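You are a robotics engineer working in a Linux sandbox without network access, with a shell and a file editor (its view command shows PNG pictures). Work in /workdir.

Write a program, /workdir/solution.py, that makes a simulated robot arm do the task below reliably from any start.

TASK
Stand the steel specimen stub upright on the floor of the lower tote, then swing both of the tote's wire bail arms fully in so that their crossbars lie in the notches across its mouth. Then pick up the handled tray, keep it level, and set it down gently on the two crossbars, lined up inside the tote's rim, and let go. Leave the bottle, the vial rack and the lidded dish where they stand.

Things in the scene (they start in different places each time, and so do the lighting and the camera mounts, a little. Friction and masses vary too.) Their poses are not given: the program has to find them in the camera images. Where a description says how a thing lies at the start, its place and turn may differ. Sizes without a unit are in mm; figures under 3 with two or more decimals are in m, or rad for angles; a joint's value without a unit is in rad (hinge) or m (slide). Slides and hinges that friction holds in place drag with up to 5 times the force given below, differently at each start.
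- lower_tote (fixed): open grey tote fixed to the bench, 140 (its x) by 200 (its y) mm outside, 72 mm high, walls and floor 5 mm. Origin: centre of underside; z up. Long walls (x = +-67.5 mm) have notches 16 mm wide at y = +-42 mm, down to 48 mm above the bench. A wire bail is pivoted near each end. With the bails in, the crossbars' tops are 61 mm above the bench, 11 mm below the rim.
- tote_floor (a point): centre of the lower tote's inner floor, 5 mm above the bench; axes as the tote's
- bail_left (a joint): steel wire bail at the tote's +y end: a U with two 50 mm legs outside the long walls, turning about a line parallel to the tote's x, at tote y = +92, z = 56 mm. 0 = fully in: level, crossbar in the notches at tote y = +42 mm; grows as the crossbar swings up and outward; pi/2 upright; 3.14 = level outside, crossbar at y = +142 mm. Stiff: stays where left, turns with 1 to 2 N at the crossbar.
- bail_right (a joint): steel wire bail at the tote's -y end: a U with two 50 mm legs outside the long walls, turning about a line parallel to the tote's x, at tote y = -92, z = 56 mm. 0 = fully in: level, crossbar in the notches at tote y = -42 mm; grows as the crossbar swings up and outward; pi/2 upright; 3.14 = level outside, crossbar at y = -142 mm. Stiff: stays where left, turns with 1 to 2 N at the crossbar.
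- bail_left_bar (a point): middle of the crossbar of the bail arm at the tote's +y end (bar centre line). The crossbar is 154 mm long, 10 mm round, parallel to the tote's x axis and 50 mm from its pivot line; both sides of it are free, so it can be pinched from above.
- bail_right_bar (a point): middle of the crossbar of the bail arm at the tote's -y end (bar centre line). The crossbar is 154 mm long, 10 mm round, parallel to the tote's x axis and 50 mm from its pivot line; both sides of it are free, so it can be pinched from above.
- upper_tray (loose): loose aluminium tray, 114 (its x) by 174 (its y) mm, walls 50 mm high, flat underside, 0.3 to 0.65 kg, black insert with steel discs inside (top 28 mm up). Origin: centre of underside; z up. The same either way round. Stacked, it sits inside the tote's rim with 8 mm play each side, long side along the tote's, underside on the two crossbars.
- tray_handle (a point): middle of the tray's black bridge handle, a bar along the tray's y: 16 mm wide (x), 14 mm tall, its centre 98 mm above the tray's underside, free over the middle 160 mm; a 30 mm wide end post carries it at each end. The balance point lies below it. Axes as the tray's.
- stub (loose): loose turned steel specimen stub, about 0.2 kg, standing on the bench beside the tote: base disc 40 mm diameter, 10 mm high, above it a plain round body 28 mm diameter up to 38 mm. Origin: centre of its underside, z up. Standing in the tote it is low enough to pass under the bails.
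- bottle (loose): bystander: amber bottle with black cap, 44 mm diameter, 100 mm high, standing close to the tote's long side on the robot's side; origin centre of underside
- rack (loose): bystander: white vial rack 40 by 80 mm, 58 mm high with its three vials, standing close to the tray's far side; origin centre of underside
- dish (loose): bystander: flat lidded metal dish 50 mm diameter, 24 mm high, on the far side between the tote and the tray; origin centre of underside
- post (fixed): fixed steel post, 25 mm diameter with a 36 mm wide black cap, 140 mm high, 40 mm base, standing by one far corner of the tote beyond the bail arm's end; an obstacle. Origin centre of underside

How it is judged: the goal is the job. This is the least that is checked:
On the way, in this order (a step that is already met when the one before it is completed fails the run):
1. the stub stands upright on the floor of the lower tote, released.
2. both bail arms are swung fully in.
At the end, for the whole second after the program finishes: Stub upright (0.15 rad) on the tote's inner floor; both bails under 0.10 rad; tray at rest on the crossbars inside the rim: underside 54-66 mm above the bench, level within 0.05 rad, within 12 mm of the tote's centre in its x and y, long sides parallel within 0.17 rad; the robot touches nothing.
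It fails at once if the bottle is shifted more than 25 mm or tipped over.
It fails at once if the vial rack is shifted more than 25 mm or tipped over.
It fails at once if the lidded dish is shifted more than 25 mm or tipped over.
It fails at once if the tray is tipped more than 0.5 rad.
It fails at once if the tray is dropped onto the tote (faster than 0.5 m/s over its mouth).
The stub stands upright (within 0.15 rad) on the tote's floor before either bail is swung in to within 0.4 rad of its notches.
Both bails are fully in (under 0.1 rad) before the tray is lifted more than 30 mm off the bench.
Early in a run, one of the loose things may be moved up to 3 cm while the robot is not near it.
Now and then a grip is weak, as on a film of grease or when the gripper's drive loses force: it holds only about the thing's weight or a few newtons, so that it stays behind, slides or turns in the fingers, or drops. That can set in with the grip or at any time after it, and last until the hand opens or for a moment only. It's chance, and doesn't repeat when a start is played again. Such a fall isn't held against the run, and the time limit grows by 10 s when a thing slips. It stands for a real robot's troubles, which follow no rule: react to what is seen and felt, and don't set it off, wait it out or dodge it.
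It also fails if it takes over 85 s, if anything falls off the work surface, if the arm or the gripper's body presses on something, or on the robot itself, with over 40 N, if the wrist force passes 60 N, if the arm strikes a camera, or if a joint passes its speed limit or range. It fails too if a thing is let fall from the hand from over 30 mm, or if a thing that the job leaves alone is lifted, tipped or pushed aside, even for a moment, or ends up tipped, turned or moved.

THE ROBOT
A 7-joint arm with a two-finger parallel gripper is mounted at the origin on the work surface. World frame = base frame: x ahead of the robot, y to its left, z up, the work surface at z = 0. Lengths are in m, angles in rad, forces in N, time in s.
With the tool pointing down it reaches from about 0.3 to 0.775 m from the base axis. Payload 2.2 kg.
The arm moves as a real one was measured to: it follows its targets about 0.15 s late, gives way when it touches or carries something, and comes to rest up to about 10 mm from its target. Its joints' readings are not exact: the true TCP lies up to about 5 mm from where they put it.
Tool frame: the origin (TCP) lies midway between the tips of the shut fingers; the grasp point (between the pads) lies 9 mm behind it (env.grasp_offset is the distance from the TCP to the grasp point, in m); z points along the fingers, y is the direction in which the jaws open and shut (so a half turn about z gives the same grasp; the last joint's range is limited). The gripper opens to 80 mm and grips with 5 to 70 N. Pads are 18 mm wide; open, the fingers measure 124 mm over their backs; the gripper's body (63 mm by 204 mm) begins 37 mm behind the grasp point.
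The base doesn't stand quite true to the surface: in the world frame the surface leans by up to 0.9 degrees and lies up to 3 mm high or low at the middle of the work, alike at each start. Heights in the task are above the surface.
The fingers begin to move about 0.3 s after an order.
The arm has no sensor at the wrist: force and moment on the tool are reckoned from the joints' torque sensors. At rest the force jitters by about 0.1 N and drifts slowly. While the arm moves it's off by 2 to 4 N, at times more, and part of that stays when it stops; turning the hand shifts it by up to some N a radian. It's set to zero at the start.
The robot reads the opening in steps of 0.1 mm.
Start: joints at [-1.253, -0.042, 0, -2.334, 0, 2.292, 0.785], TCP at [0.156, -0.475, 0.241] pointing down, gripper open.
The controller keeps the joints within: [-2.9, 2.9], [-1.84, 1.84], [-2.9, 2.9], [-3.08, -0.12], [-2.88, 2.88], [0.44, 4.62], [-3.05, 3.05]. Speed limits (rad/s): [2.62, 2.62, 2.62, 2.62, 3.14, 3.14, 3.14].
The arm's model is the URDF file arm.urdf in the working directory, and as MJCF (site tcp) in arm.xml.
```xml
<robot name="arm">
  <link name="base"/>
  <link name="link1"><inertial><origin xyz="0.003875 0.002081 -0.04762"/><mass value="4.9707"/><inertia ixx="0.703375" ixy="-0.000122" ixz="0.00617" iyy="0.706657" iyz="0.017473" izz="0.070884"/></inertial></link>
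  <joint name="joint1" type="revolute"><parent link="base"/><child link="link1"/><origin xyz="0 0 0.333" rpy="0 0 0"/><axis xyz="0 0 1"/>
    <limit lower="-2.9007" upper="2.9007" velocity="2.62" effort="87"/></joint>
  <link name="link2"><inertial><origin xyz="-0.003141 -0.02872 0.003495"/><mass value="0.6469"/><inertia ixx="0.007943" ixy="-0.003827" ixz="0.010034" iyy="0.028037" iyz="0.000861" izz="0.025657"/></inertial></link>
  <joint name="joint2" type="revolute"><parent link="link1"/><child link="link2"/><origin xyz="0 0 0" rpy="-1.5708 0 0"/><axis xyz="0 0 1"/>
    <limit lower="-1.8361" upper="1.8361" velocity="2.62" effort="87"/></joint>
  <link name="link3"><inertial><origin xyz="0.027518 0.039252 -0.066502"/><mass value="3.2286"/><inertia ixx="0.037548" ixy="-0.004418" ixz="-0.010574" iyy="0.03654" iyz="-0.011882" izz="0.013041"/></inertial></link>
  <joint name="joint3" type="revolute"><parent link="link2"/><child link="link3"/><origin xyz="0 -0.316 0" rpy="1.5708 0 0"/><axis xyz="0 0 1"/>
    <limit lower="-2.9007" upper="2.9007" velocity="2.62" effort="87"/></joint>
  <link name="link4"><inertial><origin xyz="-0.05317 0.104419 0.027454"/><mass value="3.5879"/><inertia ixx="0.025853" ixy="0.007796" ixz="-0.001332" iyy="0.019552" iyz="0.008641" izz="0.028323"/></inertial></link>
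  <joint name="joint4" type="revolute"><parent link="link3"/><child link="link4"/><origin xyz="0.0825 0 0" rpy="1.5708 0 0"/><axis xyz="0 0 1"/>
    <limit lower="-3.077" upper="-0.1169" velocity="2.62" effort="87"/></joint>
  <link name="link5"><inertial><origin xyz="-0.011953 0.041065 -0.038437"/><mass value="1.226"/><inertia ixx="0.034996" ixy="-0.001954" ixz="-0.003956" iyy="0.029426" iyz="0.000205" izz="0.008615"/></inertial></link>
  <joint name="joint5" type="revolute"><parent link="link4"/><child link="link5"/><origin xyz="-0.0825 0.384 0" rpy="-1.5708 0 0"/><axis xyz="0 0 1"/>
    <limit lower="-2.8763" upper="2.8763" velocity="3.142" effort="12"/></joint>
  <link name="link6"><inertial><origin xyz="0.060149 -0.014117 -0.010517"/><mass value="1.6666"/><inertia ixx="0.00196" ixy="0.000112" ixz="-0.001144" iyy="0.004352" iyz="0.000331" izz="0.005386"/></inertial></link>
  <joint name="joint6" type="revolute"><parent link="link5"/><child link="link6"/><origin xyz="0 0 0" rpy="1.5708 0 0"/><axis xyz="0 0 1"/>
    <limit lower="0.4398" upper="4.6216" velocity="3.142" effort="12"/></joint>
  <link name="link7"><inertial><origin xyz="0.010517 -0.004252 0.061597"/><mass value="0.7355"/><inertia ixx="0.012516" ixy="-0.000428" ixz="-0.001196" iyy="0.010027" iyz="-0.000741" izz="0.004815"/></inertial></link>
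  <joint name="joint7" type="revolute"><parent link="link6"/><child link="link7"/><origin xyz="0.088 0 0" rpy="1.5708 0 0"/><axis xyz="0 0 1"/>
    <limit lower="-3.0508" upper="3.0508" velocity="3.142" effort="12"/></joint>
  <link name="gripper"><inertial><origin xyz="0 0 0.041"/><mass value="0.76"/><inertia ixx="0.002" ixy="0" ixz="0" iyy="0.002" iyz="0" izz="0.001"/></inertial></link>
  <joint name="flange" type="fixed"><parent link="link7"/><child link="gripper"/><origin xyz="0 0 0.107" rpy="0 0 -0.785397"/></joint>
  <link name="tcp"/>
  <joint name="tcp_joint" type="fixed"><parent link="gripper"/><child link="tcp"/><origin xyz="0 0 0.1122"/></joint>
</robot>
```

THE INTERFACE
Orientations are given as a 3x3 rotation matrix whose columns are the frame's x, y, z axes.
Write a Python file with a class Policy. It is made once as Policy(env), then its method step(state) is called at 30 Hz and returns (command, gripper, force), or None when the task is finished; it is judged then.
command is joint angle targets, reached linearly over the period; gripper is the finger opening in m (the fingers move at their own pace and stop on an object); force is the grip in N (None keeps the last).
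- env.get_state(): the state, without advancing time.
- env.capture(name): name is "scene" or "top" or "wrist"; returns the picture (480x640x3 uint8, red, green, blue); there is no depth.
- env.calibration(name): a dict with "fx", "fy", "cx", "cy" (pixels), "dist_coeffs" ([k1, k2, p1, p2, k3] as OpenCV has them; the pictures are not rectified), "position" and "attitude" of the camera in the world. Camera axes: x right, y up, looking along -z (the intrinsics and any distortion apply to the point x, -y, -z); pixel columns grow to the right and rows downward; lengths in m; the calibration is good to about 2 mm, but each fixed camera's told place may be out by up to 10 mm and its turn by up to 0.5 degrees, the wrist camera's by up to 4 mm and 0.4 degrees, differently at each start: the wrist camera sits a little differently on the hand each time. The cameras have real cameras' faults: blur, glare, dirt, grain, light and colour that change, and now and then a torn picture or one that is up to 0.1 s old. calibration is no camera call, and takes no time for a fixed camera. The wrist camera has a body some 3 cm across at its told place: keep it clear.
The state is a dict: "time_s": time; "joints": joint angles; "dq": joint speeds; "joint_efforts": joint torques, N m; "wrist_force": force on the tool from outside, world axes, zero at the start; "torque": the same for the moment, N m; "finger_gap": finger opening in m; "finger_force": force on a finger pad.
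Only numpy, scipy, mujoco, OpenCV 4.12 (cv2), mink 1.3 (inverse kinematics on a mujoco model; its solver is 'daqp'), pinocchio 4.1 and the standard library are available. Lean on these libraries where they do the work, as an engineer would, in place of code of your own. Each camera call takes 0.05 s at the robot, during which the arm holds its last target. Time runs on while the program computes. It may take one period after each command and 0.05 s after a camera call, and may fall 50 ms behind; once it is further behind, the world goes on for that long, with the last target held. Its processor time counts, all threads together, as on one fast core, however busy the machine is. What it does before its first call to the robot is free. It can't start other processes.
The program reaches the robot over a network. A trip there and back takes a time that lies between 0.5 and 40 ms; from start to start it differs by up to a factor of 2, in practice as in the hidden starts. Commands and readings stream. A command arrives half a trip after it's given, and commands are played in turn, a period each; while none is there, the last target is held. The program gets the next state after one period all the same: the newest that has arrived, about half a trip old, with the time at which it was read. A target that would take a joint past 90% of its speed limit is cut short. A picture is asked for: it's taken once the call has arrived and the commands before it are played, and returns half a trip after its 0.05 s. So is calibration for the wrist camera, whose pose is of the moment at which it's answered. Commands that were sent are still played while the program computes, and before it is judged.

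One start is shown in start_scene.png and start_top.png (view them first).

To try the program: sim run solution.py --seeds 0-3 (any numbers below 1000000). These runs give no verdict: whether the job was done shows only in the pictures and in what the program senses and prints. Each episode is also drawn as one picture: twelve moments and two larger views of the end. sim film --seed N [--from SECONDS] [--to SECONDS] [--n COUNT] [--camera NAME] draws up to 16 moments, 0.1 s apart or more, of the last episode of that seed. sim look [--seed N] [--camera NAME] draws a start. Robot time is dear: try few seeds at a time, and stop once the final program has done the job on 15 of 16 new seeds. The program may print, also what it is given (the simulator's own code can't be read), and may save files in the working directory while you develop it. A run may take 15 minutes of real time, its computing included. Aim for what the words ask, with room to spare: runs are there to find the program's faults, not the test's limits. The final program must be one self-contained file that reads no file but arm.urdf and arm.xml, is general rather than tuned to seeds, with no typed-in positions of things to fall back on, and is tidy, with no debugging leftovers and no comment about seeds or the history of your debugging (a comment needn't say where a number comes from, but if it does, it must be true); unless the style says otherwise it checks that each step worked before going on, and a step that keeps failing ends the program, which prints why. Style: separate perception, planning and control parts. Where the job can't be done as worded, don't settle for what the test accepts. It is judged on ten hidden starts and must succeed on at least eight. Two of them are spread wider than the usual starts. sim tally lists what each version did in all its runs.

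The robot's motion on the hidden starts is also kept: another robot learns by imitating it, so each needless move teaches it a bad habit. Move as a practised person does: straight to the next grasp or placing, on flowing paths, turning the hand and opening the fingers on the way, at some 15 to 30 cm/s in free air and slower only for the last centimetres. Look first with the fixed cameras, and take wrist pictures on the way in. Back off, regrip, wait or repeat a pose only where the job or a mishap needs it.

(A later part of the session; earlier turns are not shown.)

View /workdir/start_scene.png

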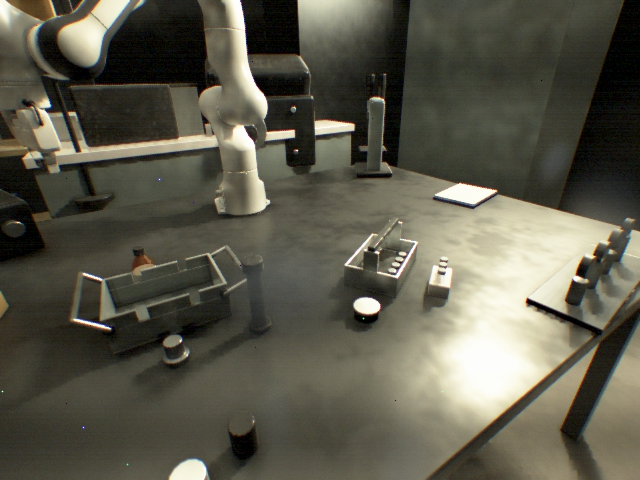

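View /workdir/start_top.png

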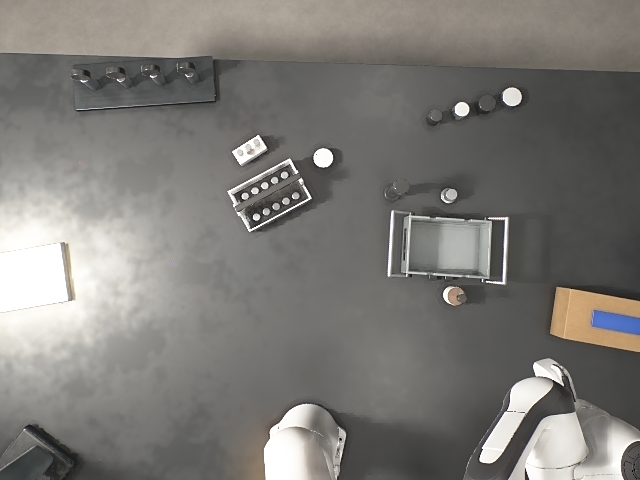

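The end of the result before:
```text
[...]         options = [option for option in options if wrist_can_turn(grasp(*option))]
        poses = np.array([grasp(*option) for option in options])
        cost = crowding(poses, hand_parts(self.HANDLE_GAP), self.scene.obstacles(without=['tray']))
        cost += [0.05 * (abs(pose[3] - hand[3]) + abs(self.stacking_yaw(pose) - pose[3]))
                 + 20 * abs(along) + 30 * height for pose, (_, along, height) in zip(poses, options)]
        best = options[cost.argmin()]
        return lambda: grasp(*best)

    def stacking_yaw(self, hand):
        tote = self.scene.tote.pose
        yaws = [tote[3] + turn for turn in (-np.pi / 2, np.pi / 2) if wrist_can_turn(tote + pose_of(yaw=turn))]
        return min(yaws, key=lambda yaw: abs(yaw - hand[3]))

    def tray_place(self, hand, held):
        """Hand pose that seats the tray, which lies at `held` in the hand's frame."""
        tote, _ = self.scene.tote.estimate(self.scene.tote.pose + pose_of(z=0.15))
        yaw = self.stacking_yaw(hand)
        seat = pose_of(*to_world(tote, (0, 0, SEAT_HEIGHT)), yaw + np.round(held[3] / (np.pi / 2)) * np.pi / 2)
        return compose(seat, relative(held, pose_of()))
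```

```bash
cd /workdir && sim film --seed 7 --from 16.0 --to 17.4 --n 12 --camera wrist
```

```text
picture: /workdir/pics/part_1_7.png
```

View /workdir/pics/part_1_7.png

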